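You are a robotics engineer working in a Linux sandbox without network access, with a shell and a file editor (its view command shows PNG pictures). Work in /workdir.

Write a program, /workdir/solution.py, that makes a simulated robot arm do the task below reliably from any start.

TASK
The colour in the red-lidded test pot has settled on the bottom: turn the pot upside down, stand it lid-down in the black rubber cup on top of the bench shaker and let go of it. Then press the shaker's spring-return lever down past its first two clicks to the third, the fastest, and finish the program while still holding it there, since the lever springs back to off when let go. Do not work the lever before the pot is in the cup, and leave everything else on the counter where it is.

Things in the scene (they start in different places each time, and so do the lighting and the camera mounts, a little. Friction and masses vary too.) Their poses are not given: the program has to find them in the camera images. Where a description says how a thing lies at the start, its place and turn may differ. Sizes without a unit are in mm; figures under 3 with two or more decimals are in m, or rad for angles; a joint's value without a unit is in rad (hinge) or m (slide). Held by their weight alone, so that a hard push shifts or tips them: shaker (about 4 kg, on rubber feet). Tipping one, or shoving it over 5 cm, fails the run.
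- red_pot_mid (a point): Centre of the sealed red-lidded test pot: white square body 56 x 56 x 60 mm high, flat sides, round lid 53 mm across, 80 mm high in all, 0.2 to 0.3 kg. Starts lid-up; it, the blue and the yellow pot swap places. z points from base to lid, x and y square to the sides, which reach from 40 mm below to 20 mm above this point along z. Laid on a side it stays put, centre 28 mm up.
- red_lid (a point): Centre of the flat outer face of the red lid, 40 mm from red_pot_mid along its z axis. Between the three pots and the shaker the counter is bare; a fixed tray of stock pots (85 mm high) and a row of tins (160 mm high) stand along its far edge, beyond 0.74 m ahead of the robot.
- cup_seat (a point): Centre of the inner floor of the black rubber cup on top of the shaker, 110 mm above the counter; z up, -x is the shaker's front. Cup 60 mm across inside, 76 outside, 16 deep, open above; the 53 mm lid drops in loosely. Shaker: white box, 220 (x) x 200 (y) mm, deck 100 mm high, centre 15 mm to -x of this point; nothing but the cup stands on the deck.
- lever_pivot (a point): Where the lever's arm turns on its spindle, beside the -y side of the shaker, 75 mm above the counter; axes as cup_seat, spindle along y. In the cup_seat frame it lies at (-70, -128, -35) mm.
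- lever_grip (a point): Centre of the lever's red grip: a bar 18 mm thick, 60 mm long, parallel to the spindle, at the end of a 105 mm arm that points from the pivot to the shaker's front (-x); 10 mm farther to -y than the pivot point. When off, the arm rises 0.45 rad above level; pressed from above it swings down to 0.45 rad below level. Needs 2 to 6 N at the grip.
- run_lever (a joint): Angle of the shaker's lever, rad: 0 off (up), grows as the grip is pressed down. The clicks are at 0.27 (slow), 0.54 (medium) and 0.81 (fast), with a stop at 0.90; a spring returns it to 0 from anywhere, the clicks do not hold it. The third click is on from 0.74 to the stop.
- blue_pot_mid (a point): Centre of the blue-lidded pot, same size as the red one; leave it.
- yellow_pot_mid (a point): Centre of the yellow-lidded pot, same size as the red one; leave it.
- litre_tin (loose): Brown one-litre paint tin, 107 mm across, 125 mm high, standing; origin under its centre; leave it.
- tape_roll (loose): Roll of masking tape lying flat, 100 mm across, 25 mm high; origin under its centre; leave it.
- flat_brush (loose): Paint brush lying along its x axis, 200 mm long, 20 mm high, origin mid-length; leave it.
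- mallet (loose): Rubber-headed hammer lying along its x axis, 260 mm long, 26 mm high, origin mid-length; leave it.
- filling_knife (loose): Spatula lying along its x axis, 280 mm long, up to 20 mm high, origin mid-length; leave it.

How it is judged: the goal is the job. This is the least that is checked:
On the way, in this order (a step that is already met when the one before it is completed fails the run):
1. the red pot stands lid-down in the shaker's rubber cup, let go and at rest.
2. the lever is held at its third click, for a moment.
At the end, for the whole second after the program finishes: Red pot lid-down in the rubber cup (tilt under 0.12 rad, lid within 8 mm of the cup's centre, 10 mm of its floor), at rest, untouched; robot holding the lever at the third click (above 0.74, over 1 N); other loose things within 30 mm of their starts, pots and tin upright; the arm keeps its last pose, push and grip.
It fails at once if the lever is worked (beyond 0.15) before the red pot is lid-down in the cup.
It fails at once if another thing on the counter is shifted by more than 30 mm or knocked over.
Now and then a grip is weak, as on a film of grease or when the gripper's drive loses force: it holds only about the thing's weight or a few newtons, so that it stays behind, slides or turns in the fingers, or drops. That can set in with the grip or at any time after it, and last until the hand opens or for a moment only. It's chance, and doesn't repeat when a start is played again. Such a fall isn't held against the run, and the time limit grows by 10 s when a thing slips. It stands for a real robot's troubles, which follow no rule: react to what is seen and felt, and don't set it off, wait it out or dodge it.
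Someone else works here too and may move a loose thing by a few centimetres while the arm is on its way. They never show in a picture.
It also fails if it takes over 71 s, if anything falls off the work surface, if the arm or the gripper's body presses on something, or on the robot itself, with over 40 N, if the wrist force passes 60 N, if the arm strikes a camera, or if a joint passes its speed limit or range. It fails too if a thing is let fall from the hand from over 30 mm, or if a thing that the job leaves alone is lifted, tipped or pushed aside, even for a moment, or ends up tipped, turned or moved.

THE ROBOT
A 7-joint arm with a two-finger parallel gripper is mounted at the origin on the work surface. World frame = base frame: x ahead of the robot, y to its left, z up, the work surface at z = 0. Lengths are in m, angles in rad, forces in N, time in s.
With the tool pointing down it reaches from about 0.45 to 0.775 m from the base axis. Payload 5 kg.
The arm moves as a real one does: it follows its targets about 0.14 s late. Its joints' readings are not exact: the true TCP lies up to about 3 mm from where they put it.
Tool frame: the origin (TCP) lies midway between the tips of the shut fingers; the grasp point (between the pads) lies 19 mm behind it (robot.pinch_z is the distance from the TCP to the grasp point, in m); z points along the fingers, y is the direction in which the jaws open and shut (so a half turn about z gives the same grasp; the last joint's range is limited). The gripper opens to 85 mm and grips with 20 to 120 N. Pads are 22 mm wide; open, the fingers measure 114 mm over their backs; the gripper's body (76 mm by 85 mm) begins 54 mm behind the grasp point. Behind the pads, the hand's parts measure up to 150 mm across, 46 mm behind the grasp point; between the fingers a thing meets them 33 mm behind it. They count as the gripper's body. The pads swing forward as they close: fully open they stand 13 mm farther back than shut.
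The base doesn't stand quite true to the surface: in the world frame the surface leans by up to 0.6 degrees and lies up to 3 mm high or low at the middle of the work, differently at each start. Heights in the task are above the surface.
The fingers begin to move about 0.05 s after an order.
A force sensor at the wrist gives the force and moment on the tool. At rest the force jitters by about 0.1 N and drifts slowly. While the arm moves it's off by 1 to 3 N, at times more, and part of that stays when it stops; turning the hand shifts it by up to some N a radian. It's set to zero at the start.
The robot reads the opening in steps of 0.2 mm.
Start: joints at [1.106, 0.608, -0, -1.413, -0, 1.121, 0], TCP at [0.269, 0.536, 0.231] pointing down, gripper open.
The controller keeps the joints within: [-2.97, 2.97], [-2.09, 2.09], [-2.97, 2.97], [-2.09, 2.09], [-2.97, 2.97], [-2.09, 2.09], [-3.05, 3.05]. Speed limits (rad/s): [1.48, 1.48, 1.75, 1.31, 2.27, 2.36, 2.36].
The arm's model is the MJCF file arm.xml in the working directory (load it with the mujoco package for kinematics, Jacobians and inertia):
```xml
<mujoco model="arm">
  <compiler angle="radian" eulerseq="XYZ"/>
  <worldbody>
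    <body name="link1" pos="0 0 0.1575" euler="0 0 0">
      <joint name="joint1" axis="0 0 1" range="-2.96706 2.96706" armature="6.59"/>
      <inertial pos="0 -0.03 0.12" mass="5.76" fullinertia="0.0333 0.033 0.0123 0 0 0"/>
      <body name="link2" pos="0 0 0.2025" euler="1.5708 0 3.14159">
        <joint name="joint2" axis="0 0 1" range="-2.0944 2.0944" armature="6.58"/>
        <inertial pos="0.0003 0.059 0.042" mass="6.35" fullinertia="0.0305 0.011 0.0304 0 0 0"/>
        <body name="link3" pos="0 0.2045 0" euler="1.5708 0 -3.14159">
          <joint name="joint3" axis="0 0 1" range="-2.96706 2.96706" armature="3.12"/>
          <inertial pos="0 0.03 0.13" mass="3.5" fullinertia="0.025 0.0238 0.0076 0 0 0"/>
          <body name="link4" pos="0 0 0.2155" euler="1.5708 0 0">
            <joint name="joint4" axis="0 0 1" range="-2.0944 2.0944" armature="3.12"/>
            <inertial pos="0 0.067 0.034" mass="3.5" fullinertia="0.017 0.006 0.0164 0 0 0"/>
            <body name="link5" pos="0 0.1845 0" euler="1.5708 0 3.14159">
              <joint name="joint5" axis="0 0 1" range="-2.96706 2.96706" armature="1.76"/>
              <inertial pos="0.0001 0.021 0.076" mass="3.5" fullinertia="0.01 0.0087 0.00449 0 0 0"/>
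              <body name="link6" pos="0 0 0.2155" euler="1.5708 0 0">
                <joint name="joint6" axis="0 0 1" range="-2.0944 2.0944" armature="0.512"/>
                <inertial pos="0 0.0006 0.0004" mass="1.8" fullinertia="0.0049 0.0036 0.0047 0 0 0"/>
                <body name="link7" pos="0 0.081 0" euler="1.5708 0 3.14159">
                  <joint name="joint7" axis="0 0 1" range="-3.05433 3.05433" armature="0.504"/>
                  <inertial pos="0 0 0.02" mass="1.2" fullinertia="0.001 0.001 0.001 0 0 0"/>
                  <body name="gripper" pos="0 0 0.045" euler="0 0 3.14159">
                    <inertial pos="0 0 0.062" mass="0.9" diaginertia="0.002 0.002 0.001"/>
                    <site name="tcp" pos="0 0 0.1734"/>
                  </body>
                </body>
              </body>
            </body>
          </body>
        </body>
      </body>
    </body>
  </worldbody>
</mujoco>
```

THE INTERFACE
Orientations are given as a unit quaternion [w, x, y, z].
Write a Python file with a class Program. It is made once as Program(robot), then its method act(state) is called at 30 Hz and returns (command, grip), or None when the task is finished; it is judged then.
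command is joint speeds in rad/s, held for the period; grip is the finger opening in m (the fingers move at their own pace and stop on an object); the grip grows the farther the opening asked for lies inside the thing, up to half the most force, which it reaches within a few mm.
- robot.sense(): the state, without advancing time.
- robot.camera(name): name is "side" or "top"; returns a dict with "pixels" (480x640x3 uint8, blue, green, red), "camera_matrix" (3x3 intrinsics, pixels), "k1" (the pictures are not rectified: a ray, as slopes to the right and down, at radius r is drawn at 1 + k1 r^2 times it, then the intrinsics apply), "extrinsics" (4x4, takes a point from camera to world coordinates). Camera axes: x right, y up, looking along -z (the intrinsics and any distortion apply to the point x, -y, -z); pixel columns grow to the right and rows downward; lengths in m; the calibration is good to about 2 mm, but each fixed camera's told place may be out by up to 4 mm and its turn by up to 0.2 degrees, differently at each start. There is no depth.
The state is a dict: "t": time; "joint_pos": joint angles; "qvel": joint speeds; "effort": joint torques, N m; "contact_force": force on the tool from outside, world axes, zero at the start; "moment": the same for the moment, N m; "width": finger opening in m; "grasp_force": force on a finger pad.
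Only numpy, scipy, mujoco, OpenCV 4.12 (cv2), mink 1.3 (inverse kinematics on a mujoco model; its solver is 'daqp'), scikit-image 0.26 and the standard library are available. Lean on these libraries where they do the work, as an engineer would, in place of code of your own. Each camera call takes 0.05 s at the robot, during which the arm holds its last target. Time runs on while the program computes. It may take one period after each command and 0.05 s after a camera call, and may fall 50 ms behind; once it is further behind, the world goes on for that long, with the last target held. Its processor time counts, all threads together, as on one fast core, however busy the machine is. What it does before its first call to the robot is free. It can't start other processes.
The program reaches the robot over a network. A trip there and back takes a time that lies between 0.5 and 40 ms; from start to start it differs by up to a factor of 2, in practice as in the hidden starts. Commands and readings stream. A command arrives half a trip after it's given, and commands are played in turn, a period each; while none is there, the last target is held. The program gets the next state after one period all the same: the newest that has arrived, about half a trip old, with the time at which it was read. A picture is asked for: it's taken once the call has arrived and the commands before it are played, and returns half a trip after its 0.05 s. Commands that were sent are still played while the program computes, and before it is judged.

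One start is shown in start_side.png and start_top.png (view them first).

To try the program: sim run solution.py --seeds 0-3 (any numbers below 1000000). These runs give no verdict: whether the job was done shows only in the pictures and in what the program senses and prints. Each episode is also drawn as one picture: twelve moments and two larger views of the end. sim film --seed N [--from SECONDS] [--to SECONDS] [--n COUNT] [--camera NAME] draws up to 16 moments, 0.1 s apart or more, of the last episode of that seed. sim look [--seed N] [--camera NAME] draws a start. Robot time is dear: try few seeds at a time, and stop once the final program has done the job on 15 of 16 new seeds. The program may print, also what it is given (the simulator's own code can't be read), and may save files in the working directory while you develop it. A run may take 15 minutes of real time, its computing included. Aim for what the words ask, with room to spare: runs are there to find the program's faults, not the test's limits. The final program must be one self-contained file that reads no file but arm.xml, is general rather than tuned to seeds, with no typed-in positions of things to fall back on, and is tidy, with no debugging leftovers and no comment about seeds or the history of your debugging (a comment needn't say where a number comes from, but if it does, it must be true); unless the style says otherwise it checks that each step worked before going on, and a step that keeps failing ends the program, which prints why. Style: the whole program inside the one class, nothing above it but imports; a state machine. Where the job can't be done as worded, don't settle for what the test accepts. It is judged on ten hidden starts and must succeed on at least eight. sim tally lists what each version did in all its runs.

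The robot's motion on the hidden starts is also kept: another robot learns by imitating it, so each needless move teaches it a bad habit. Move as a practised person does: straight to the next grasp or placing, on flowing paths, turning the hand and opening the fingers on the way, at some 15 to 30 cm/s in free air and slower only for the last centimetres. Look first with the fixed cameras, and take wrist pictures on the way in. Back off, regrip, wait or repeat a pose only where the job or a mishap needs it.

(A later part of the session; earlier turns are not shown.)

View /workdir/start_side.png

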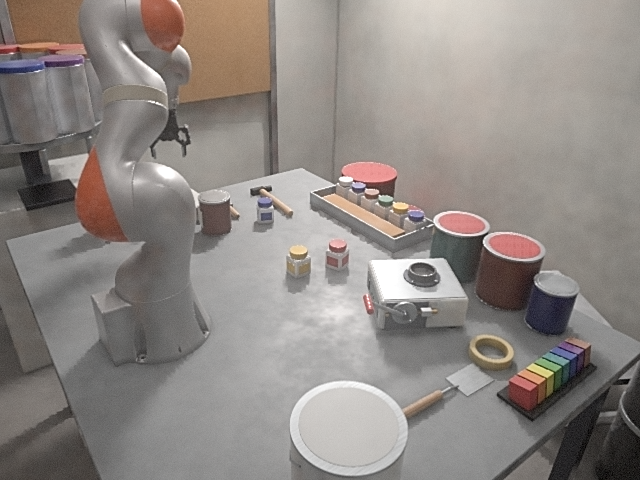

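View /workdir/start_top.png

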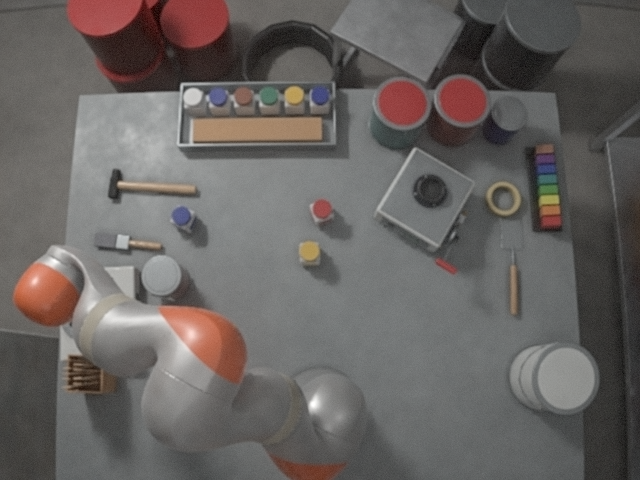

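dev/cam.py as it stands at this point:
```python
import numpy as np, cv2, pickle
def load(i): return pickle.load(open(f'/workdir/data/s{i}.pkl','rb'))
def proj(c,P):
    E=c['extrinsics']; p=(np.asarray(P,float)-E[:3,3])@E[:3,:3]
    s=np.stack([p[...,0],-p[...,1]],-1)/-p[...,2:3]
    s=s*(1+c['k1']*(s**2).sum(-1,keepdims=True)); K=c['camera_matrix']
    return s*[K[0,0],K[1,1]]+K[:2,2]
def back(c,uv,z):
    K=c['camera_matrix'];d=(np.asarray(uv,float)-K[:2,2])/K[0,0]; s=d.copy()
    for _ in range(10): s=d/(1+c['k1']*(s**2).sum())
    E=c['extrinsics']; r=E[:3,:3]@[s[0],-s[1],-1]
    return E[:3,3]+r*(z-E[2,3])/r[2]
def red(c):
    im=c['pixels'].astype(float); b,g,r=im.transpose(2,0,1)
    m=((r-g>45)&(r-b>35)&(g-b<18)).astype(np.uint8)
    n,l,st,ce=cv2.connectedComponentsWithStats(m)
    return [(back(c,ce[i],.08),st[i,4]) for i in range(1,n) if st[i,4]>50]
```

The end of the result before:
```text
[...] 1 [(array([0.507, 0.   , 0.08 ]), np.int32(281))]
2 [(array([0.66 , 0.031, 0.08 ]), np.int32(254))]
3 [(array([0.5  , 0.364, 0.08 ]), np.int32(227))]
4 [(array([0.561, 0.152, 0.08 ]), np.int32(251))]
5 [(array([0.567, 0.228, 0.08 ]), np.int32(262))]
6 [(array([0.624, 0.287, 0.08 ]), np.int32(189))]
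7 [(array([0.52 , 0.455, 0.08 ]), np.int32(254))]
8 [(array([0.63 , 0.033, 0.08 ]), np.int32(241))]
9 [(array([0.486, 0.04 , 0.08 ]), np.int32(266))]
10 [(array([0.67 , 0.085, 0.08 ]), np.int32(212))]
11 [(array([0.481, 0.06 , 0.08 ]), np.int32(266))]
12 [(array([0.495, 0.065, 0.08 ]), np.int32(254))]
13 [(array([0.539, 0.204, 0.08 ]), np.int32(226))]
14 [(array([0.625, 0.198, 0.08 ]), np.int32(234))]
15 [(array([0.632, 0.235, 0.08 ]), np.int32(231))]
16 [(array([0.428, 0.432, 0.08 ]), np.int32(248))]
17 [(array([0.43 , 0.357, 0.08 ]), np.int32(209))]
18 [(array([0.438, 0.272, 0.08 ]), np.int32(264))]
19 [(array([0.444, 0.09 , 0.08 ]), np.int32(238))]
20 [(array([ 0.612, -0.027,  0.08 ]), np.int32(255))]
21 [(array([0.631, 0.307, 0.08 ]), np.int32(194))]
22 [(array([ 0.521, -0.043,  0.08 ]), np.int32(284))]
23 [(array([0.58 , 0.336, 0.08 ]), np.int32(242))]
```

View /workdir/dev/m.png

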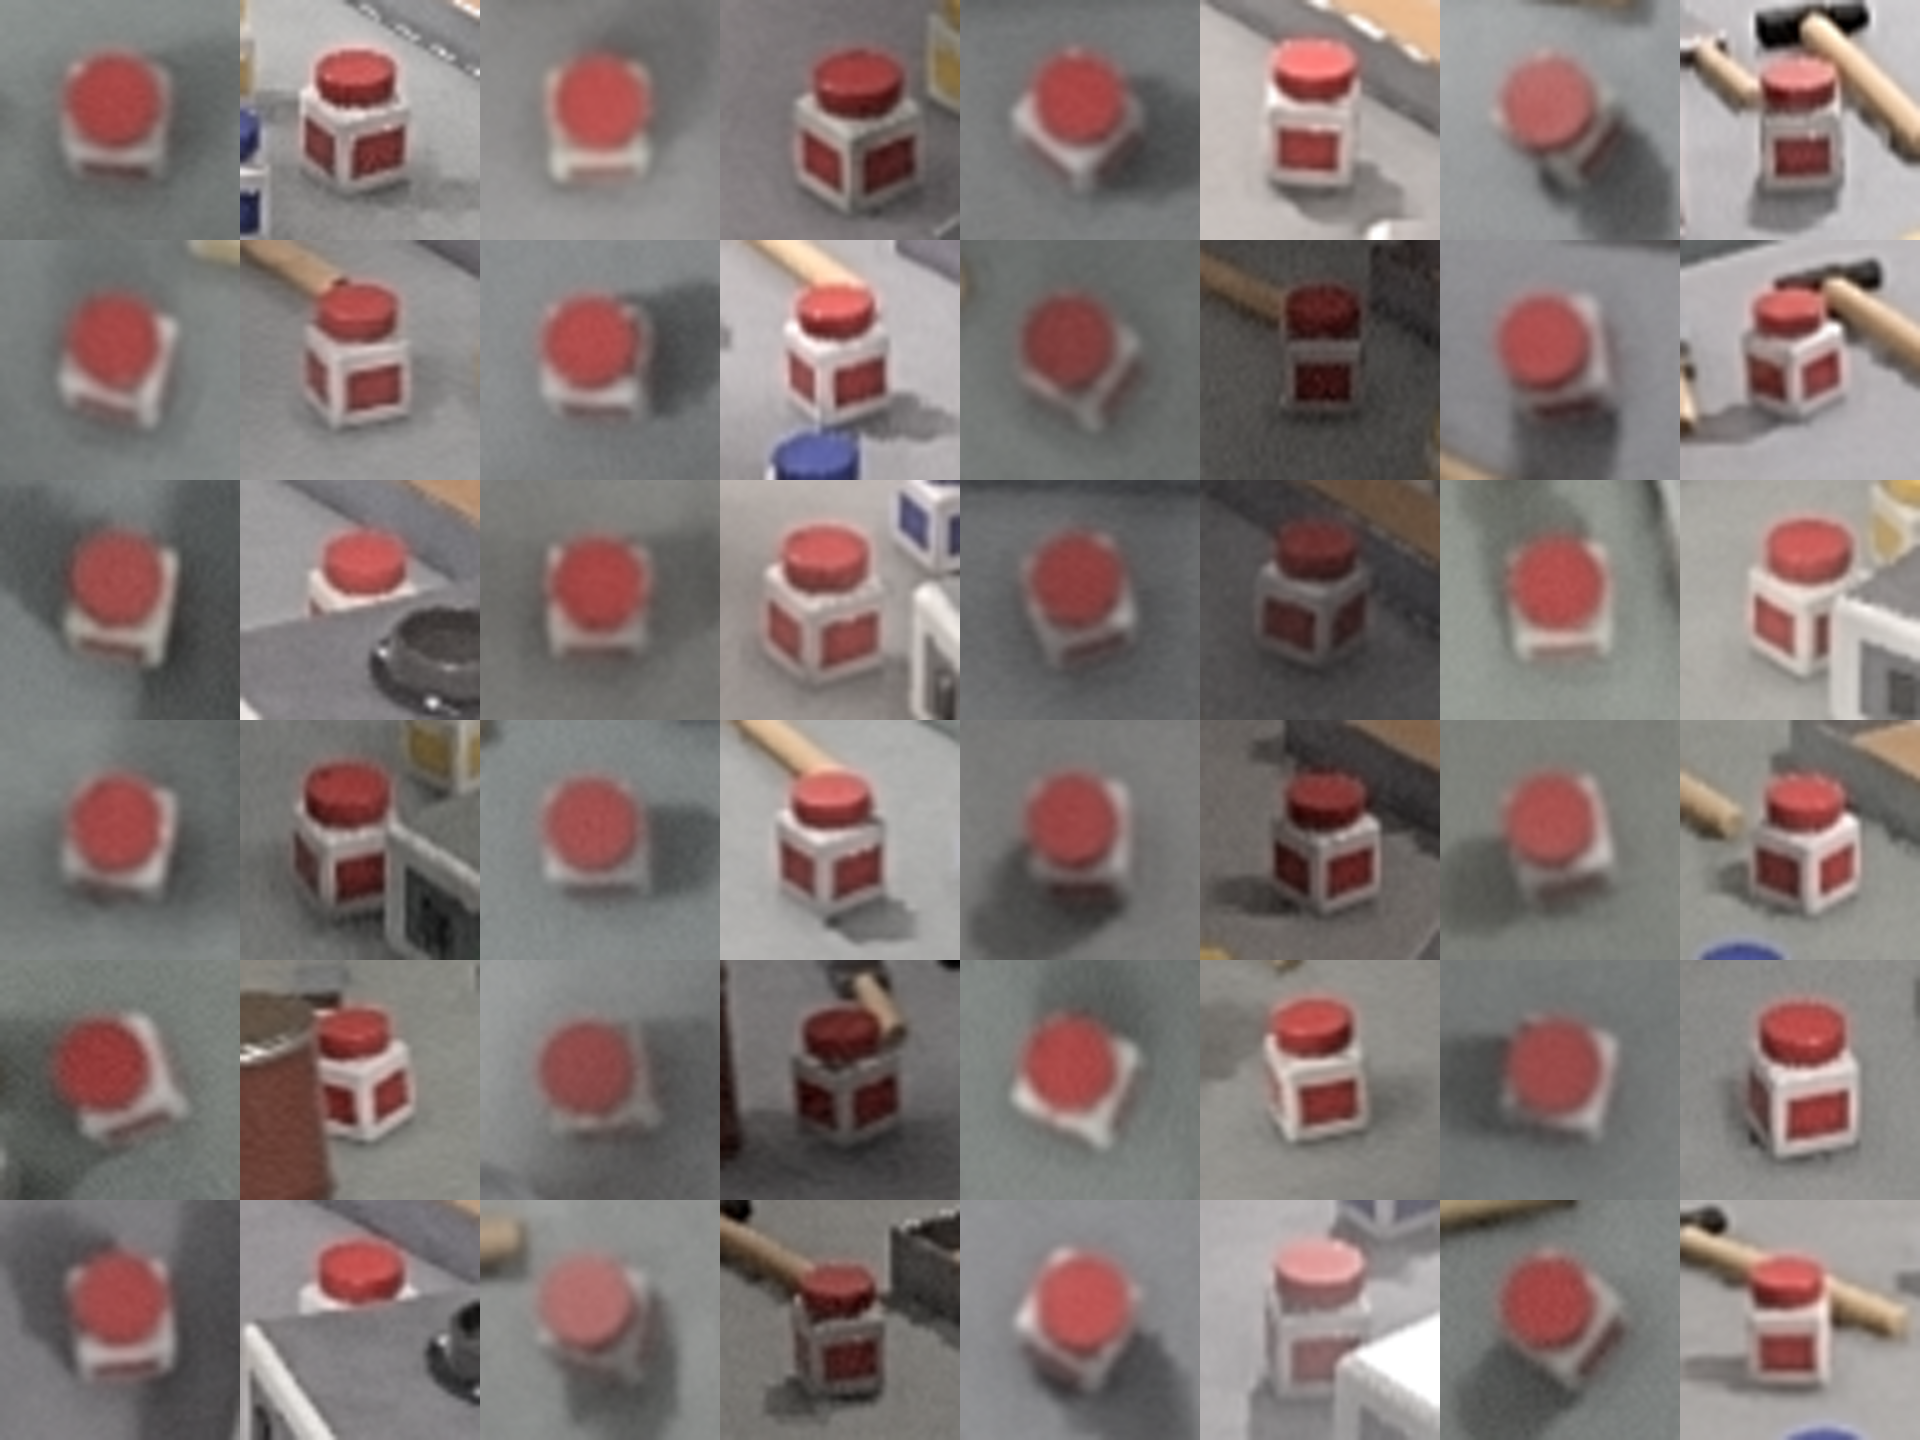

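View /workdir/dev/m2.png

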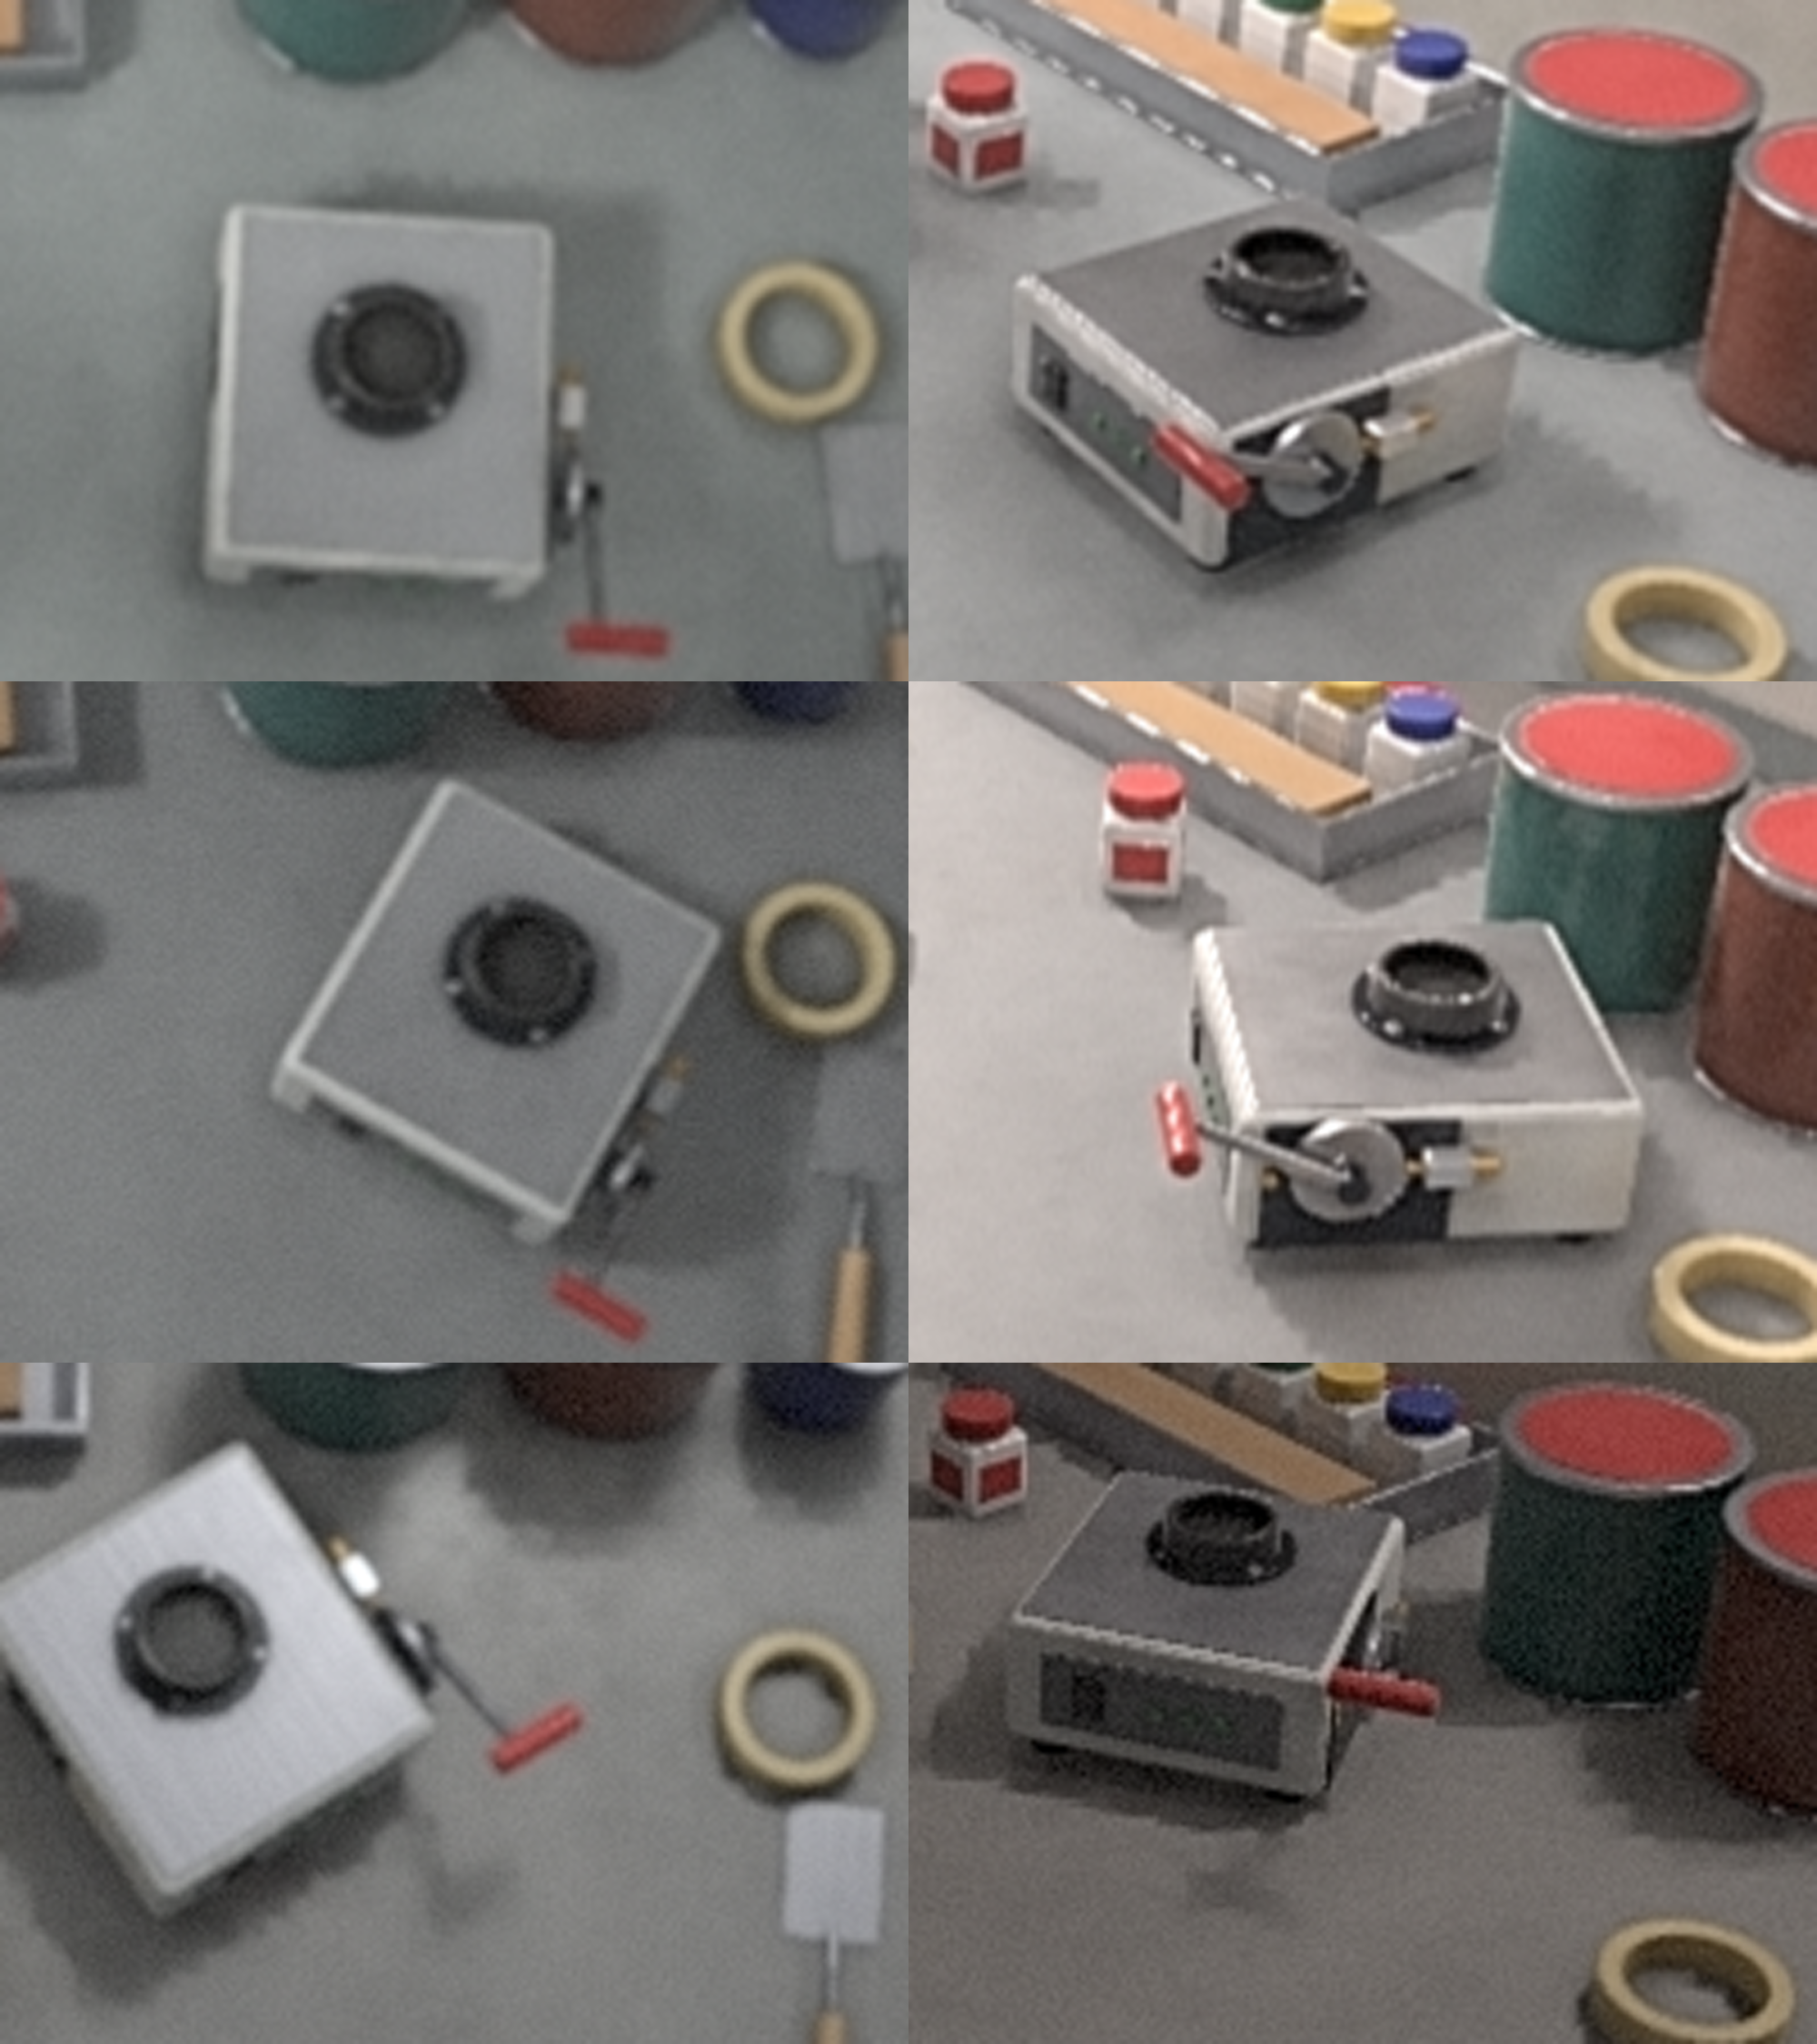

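```bash
cd /workdir; cat > dev/proto.py <<'E'
import sys,time; sys.path.insert(0,'dev')
from cam import *
from scipy.optimize import least_squares
from scipy.spatial.transform import Rotation as Rot
A=np.linspace(0,2*np.pi,20,endpoint=False)
def ring(r,z): return np.c_[r*np.cos(A),r*np.sin(A),np.full(len(A),z)]
def cover(polys,shape,blur):
    h,w=shape; G=np.stack([*np.meshgrid(np.arange(w),np.arange(h)),np.ones((h,w))]).reshape(3,-1).astype(np.float32)
    out=np.empty((len(polys)+1,h*w),np.float32); rest=np.ones(h*w,np.float32)
    for i,p in enumerate(polys):
        p=cv2.convexHull(p.astype(np.float32))[:,0]; e=np.roll(p,-1,0)-p; e/=np.linalg.norm(e,axis=1,keepdims=True)+1e-9
        L=np.c_[-e[:,1],e[:,0],e[:,1]*p[:,0]-e[:,0]*p[:,1]]
        out[i]=rest*np.clip((L@G).min(0)+.5,0,1); rest-=out[i]
    out[-1]=rest
    return np.array([cv2.GaussianBlur(o.reshape(h,w),(0,0),blur).ravel() for o in out])
def potparts(eye,D):
    lw,l0,l1,lid0,lr=D[:5]
    P=[(ring(lr,.04),1),(np.r_[ring(lr,.04),ring(lr,lid0)],1),(np.r_[ring(.024,.02),ring(.024,lid0)],0)]
    for k in range(4):
        R=Rot.from_euler('z',k*np.pi/2).as_matrix()
        if eye@R[:,0]>.028:
            P.append((np.array([[.028,a*lw,z] for a in(-1,1) for z in(l0,l1)])@R.T,1))
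            P.append((np.array([[.028,a*.028,z] for a in(-1,1) for z in(-.04,.02)])@R.T,0))
    P.append((np.array([[a*.028,b*.028,.02] for a in(-1,1) for b in(-1,1)]),0))
    return P
def chans(im):
    b,g,r=im.astype(np.float32).transpose(2,0,1)
    return np.maximum(r-g-np.maximum(g-b,0),-10),g
def res(c,o,sz,x,D,blur,show=False):
    R=Rot.from_euler('z',x[3]).as_matrix(); eye=(c['extrinsics'][:3,3]-x[:3])@R
    P=potparts(eye,D); cv=cover([proj(c,p@R.T+x[:3])-o for p,_ in P],(sz,sz),blur)
    C,G=chans(c['pixels'][o[1]:o[1]+sz,o[0]:o[0]+sz])
    isr=np.array([k for _,k in P]+[0],bool)
    B=np.vstack([cv[isr],np.ones(sz*sz)]); pc=np.linalg.solve(B@B.T+.01*np.eye(len(B)),B@C.ravel())@B
    w=cv[-1].reshape(sz,sz)**6
    bg=(cv2.GaussianBlur(G*w,(0,0),1.5)/(cv2.GaussianBlur(w,(0,0),1.5)+1e-6)).ravel()*cv[-1]
    B=cv[:-1]; pg=np.linalg.solve(B@B.T+.01*np.eye(len(B)),B@(G.ravel()-bg))@B+bg
    if show: return np.hstack([C*1.5,pc.reshape(sz,sz)*1.5,G,pg.reshape(sz,sz)])
    return np.r_[pc-C.ravel(),.6*(pg-G.ravel())]
if __name__=='__main__':
  D0=np.array([.02,-.03,.005,.025,.0265]); out=[];T=[]
  for i in (0,1,2,4,5,9,13,14,15,18,19,23):
    d=load(i); p=[p for p,a in red(d['top'][0]) if .35<p[0]<.75 and -.2<p[1]<.55 and 150<a<500][0]-[0,0,.04]
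    t=[]
    for n in('side','top'):
        c=d[n][0]; sz=48;o=np.round(proj(c,p)-24).astype(int); bl=.6 if n=='side' else 1.1
        f=lambda v,D=D0,bl=bl:res(c,o,sz,np.r_[p[:2]+v[:2]*.001,p[2],v[2]*.03],D,bl)
        best=min((least_squares(lambda v:f(v-100),np.array([0,0,y/.03])+100,diff_step=2e-3,loss='soft_l1',f_scale=10,max_nfev=15) for y in(0,.52,1.05)),key=lambda r:r.cost)
        v=best.x-100
        if n=='side':
            r=least_squares(lambda u:f(u[:3]-100,D0+(u[3:8]-100)*.001,bl+(u[8]-100)*.1),np.r_[v,np.zeros(6)]+100,diff_step=2e-3,loss='soft_l1',f_scale=10,max_nfev=15)
            out.append(np.r_[D0*1000+r.x[3:8]-100,bl+(r.x[8]-100)*.1]); v=r.x[:3]-100;D=out[-1][:5]/1000
        else:
            r=least_squares(lambda u:f(u[:3]-100,D,bl+(u[3]-100)*.1),np.r_[v,0]+100,diff_step=2e-3,loss='soft_l1',f_scale=10,max_nfev=15); print('blur',bl+(r.x[3]-100)*.1)
        print(i,n,v[:2].round(1),round(np.degrees(v[2]*.03)%90),out[-1].round(1))
        t.append(res(c,o,sz,np.r_[p[:2]+v[:2]*.001,p[2],v[2]*.03],D,bl,True))
    T.append(np.hstack(t))
  print(np.median(out,0))
  cv2.imwrite('dev/m.png',cv2.resize(np.clip(np.vstack(T),0,255).astype(np.uint8),None,fx=3,fy=3,interpolation=cv2.INTER_NEAREST))
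E
OMP_NUM_THREADS=1 python dev/proto.py
cat > dev/z2.py <<'E'
import sys; sys.path.insert(0,'dev')
from cam import *
T=[]
for i in range(24):
    d=load(i);t=[]
    for c in ('top','side'):
        u=proj(d[c][0],[.36,.42,.08])
        t.append(cv2.resize(cv2.getRectSubPix(d[c][0]['pixels'],(120,120),tuple(u)),None,fx=2,fy=2,interpolation=cv2.INTER_CUBIC))
    T.append(np.hstack(t))
cv2.imwrite('dev/m2.png',np.vstack([np.hstack(T[i:i+4]) for i in range(0,24,4)]))
E
python dev/z2.py
```

View /workdir/dev/m.png

View /workdir/dev/m2.png

```text
0 side [-5.9 -3.5] 84 [ 19.3 -22.5   6.5  23.4  26.1   1.2]
blur 1.8749744323886988
0 top [0.2 0.1] 85 [ 19.3 -22.5   6.5  23.4  26.1   1.2]
1 side [ -0.6 -18.7] 89 [ 18.4 -21.6   5.1  26.1  26.3   1.1]
blur 1.7646978756552956
1 top [-0.   0.1] 89 [ 18.4 -21.6   5.1  26.1  26.3   1.1]
2 side [2.1 9.1] 44 [ 19.2 -26.2   3.3  23.3  25.8   1.3]
blur 1.8852657737719056
2 top [ 0.9 -0.4] 44 [ 19.2 -26.2   3.3  23.3  25.8   1.3]
4 side [2.1 6.4] 77 [ 19.5 -25.5   4.6  22.9  25.8   1.3]
blur 1.8742264497805539
4 top [0.8 0.5] 79 [ 19.5 -25.5   4.6  22.9  25.8   1.3]
5 side [2.9 6. ] 83 [ 19.1 -23.2   6.   24.   26.5   1.1]
blur 1.9585632936221957
5 top [0.4 0.1] 81 [ 19.1 -23.2   6.   24.   26.5   1.1]
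9 side [-12.3  -2. ] 86 [ 19.2 -22.9   6.1  24.1  25.9   1.3]
blur 1.9134382614719359
9 top [0.2 0.2] 87 [ 19.2 -22.9   6.1  24.1  25.9   1.3]
13 side [-8.5 -4. ] 0 [ 19.2 -22.7   6.9  22.8  26.5   1.3]
blur 1.9499817424249615
13 top [0.4 0.3] 4 [ 19.2 -22.7   6.9  22.8  26.5   1.3]
14 side [ 0.4 -5.2] 0 [ 19.3 -25.6   3.8  24.   27.    1.1]
blur 1.925368573802153
14 top [0.4 0.7] 1 [ 19.3 -25.6   3.8  24.   27.    1.1]
15 side [-1.5 -7.8] 13 [ 19.4 -25.6   5.2  21.4  25.8   1.5]
blur 1.9406477886625413
15 top [0.3 1.6] 15 [ 19.4 -25.6   5.2  21.4  25.8   1.5]
18 side [ 4.4 12.5] 74 [ 19.2 -23.8   5.   23.8  26.2   1.4]
blur 1.7629206324350877
18 top [ 0.9 -0. ] 72 [ 19.2 -23.8   5.   23.8  26.2   1.4]
19 side [ 1.1 -0.6] 78 [ 19.6 -24.1   5.2  22.6  26.    1.4]
blur 1.884864033105069
19 top [0.7 1.1] 75 [ 19.6 -24.1   5.2  22.6  26.    1.4]
23 side [-11.8  -3.7] 55 [ 19.2 -22.    7.8  22.4  25.9   1.5]
blur 1.908211039590603
23 top [0.4 0.4] 54 [ 19.2 -22.    7.8  22.4  25.9   1.5]
[ 19.20228025 -23.52468152   5.2146898   23.36341271  26.06003717
   1.29428846]
```

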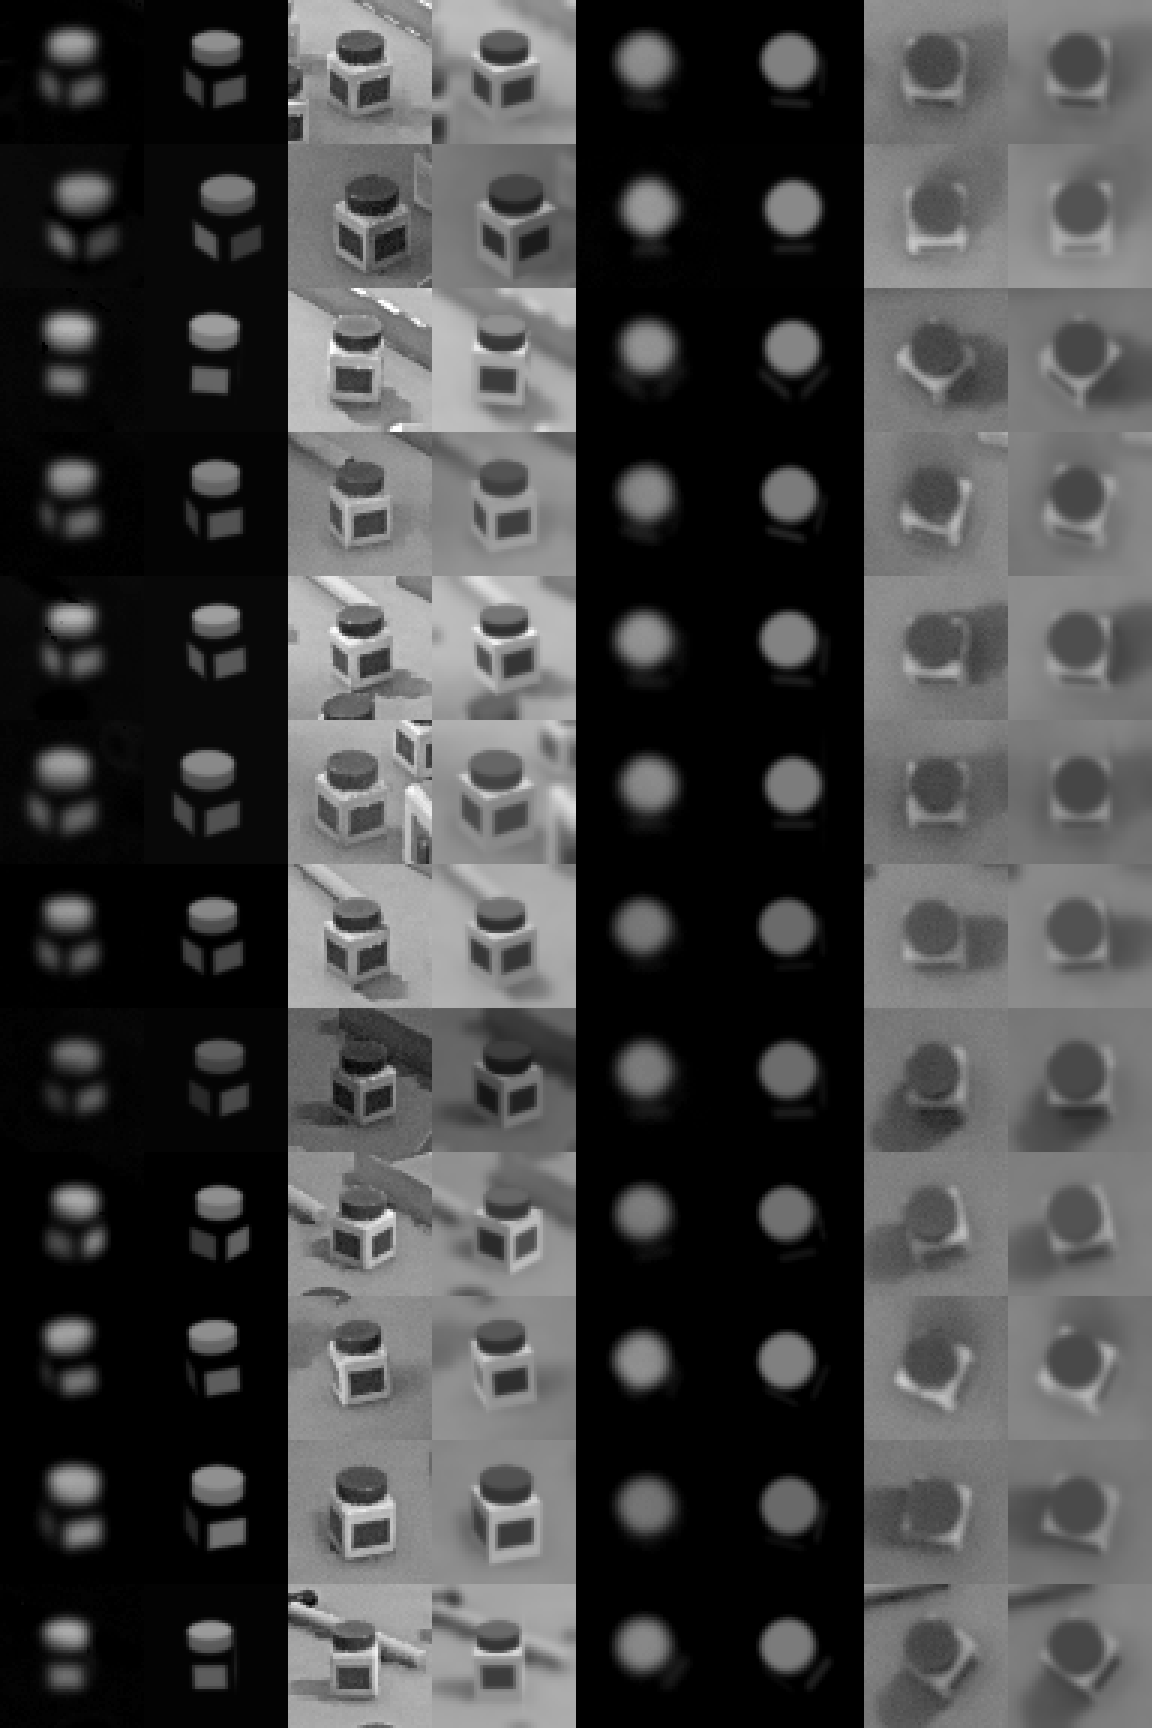

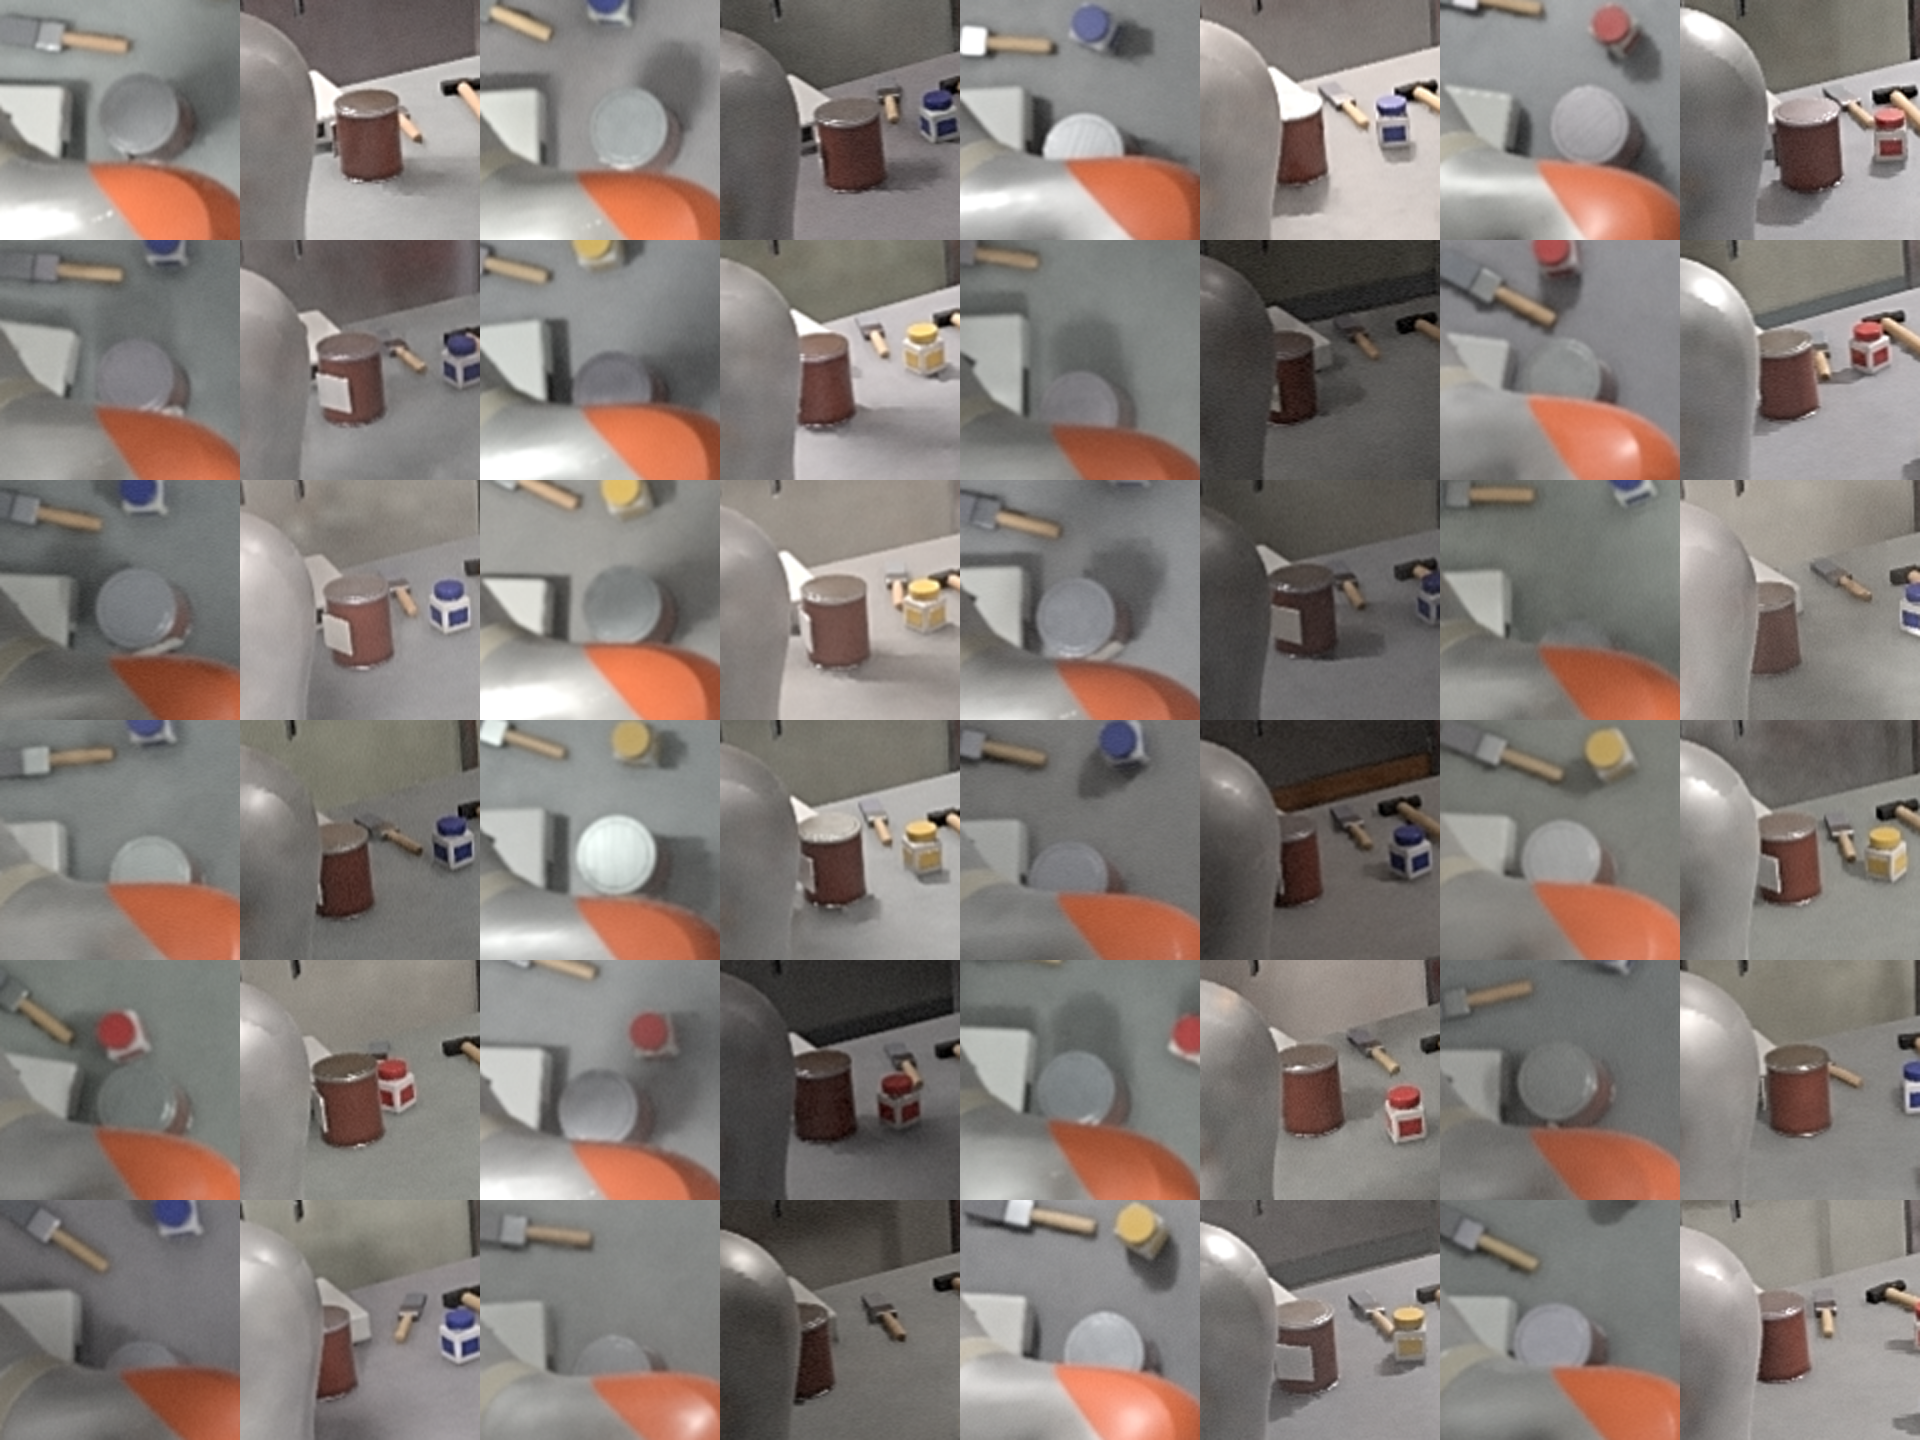

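```bash
cd /workdir; cat > dev/proto2.py <<'E'
import sys,time; sys.path.insert(0,'dev')
from proto import *
from scipy.ndimage import gaussian_filter as gf
def plan(c,z,step=.003):
    X,Y=np.meshgrid(np.arange(.9,.2,-step),np.arange(.7,-.7,-step),indexing='ij')
    P=np.stack([X,Y,X*0+z],-1); uv=proj(c,P).astype(np.float32)
    return cv2.remap(c['pixels'],uv,None,cv2.INTER_LINEAR),P
T=[];out=[]
for i in range(24):
    d=load(i);c=d['top'][0]
    im,P=plan(c,0)
    if i%2==0:
        f=cv2.GaussianBlur(im.astype(np.float32),(0,0),1)
        e=np.sqrt(cv2.Sobel(f,-1,1,0)**2+cv2.Sobel(f,-1,0,1)**2).max(2)/8
        v=im.copy(); v[e>4.5]=(0,255,0); v[int((.9-.74)/.003)]=(0,0,255); T.append(v)
    im,P=plan(c,.105); g=np.log(im.mean(2)+10)
    r=np.hypot(*np.mgrid[-25:26,-25:26])*.003; k=((r>.055)&(r<.07))*1.;k/=k.sum();k-=(r<.045)/(r<.045).sum()
    s=cv2.filter2D(g,-1,k); s[P[...,0]>.75]=0; s[P[...,0]<.4]=0;s[P[...,1]>.1]=0;s[P[...,1]<-.5]=0; p=P.reshape(-1,3)[s.argmax()].copy(); p[2]=.11
    row=[]
    for n in('top','side'):
        c=d[n][0];sz=60;o=np.round(proj(c,p)-sz/2).astype(int)
        G=cv2.cvtColor(c['pixels'],cv2.COLOR_BGR2GRAY)[o[1]:o[1]+sz,o[0]:o[0]+sz].astype(np.float32)
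        def f(v):
            v=(v-100)*.001; x=p+[v[0],v[1],0]; R=.048+v[2]; h=-.006+v[3]*(n=='side'); 
            parts=[ring(.030,.016),ring(.038,.016),np.r_[ring(.038,.016),ring(.038,h)],np.r_[ring(R,h),ring(R,-.01)],ring(.06,-.01)]
            cv=cover([proj(c,q+x)-o for q in parts],(sz,sz),.6 if n=='side' else 1.1)
            w=cv[-1].reshape(sz,sz)
            B=cv[:-1].copy();B[-1]+=cv[-1]
            W=cover([proj(c,np.r_[ring(.062,-.01),ring(.05,.016)]+p)-o],(sz,sz),.5)[0]
            B=B*W;y=G.ravel()*W
            return np.r_[np.linalg.solve(B@B.T,B@y)@B-y,v[3]*100]
        r=least_squares(f,np.full(4,100.),diff_step=2e-3,loss='soft_l1',f_scale=10); row+=list(r.x-100)
    print(i,p.round(3),s.max().round(2),np.round(row,1)); out.append(row)
print(np.median(out,0),np.mean(out,0))
cv2.imwrite('dev/m.png',np.vstack([np.hstack(T[i:i+3]) for i in range(0,12,3)]))
E
OMP_NUM_THREADS=1 python dev/proto2.py; python -c "import mujoco,mink;print(mujoco.__version__)"
```

View /workdir/dev/m.png

```text
0 [ 0.543 -0.227  0.11 ] 0.84 [-1.1  0.1  0.3  0.  -7.3 -2.9  0.4  0.5]
1 [ 0.534 -0.251  0.11 ] 0.76 [  1.    0.6   0.6   0.    1.  -14.8   0.2  -0.9]
2 [ 0.582 -0.311  0.11 ] 0.84 [ 0.2  0.   0.3  0.  -1.7  6.3 -0.1 -5.8]
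3 [ 0.624 -0.269  0.11 ] 0.83 [ 3.4  1.6  0.6  0.  -1.3  1.2  0.1 -2.9]
4 [ 0.606 -0.227  0.11 ] 0.79 [ 0.2 -0.4  0.3  0.   1.6  3.6 -0.5  3.8]
5 [ 0.516 -0.257  0.11 ] 0.78 [0.5 0.9 0.2 0.  0.3 0.9 0.1 1.3]
6 [ 0.54  -0.263  0.11 ] 0.68 [ 1.9 -0.6  0.9  0.   6.   8.2  0.1  1.3]
7 [ 0.573 -0.254  0.11 ] 0.93 [ 2.5  0.   0.6  0.   1.9  6.9 -0.3  1.2]
8 [ 0.555 -0.14   0.11 ] 0.93 [-0.1  0.2  0.2  0.  -6.5 -8.1 -1.3  3.9]
9 [ 0.585 -0.173  0.11 ] 0.82 [  1.2   0.8   0.2   0.  -11.    2.9   0.   -0.3]
10 [ 0.549 -0.29   0.11 ] 0.8 [0.7 2.  1.  0.  0.7 6.6 0.6 1.1]
11 [ 0.582 -0.083  0.11 ] 0.87 [ 0.4 -1.4 -0.1  0.   5.  -1.2 -0.6  4. ]
12 [ 0.585 -0.11   0.11 ] 0.94 [ 1.8 -1.7  0.   0.  -3.1  4.5 -0.9  3.2]
13 [ 0.612 -0.233  0.11 ] 0.77 [-0.3 -0.2  0.5  0.  -8.6 -1.6  0.6 -4.8]
14 [ 0.591 -0.104  0.11 ] 1.0 [-0.4 -1.1 -0.2  0.   0.5 -6.2 -0.4  1.1]
15 [ 0.75  -0.482  0.11 ] 0.73 [ 1.4  6.4  0.6  0.   5.4 -0.7 -3.1 17.6]
16 [ 0.555 -0.062  0.11 ] 0.94 [ 0.5  0.2 -0.3  0.   6.6 11.  -0.5  3.9]
17 [ 0.537 -0.311  0.11 ] 0.58 [-1.4  0.2  1.1  0.   3.1 -2.3  1.7 -5.8]
18 [ 0.57  -0.236  0.11 ] 0.8 [ 0.3  0.1 -0.2  0.   4.4  7.4 -0.1  2.9]
19 [ 0.507 -0.278  0.11 ] 0.86 [ 1.  -0.7 -0.1  0.   0.3 -5.7 -0.1  1.1]
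20 [ 0.57  -0.203  0.11 ] 0.87 [-0.2 -1.8  0.4  0.  -0.6  2.8 -1.   4.2]
21 [ 0.513 -0.14   0.11 ] 0.73 [ 0.9  0.2  0.6  0.  -5.2 -4.9 -0.4 -0.2]
22 [ 0.567 -0.251  0.11 ] 0.87 [ 2.4  1.2  0.6  0.   2.1  4.  -1.3  0.3]
23 [ 0.546 -0.179  0.11 ] 0.98 [-1.6  0.4 -0.4  0.  -2.5  6.4  0.2 -4.9]
[ 0.49770148  0.14330752  0.29729862  0.          0.42682866  2.02034737
 -0.07552053  1.10499055] [ 0.63158443  0.30491345  0.31797259  0.         -0.36780468  1.00532049
 -0.25755127  1.07342421]
3.10.0
```

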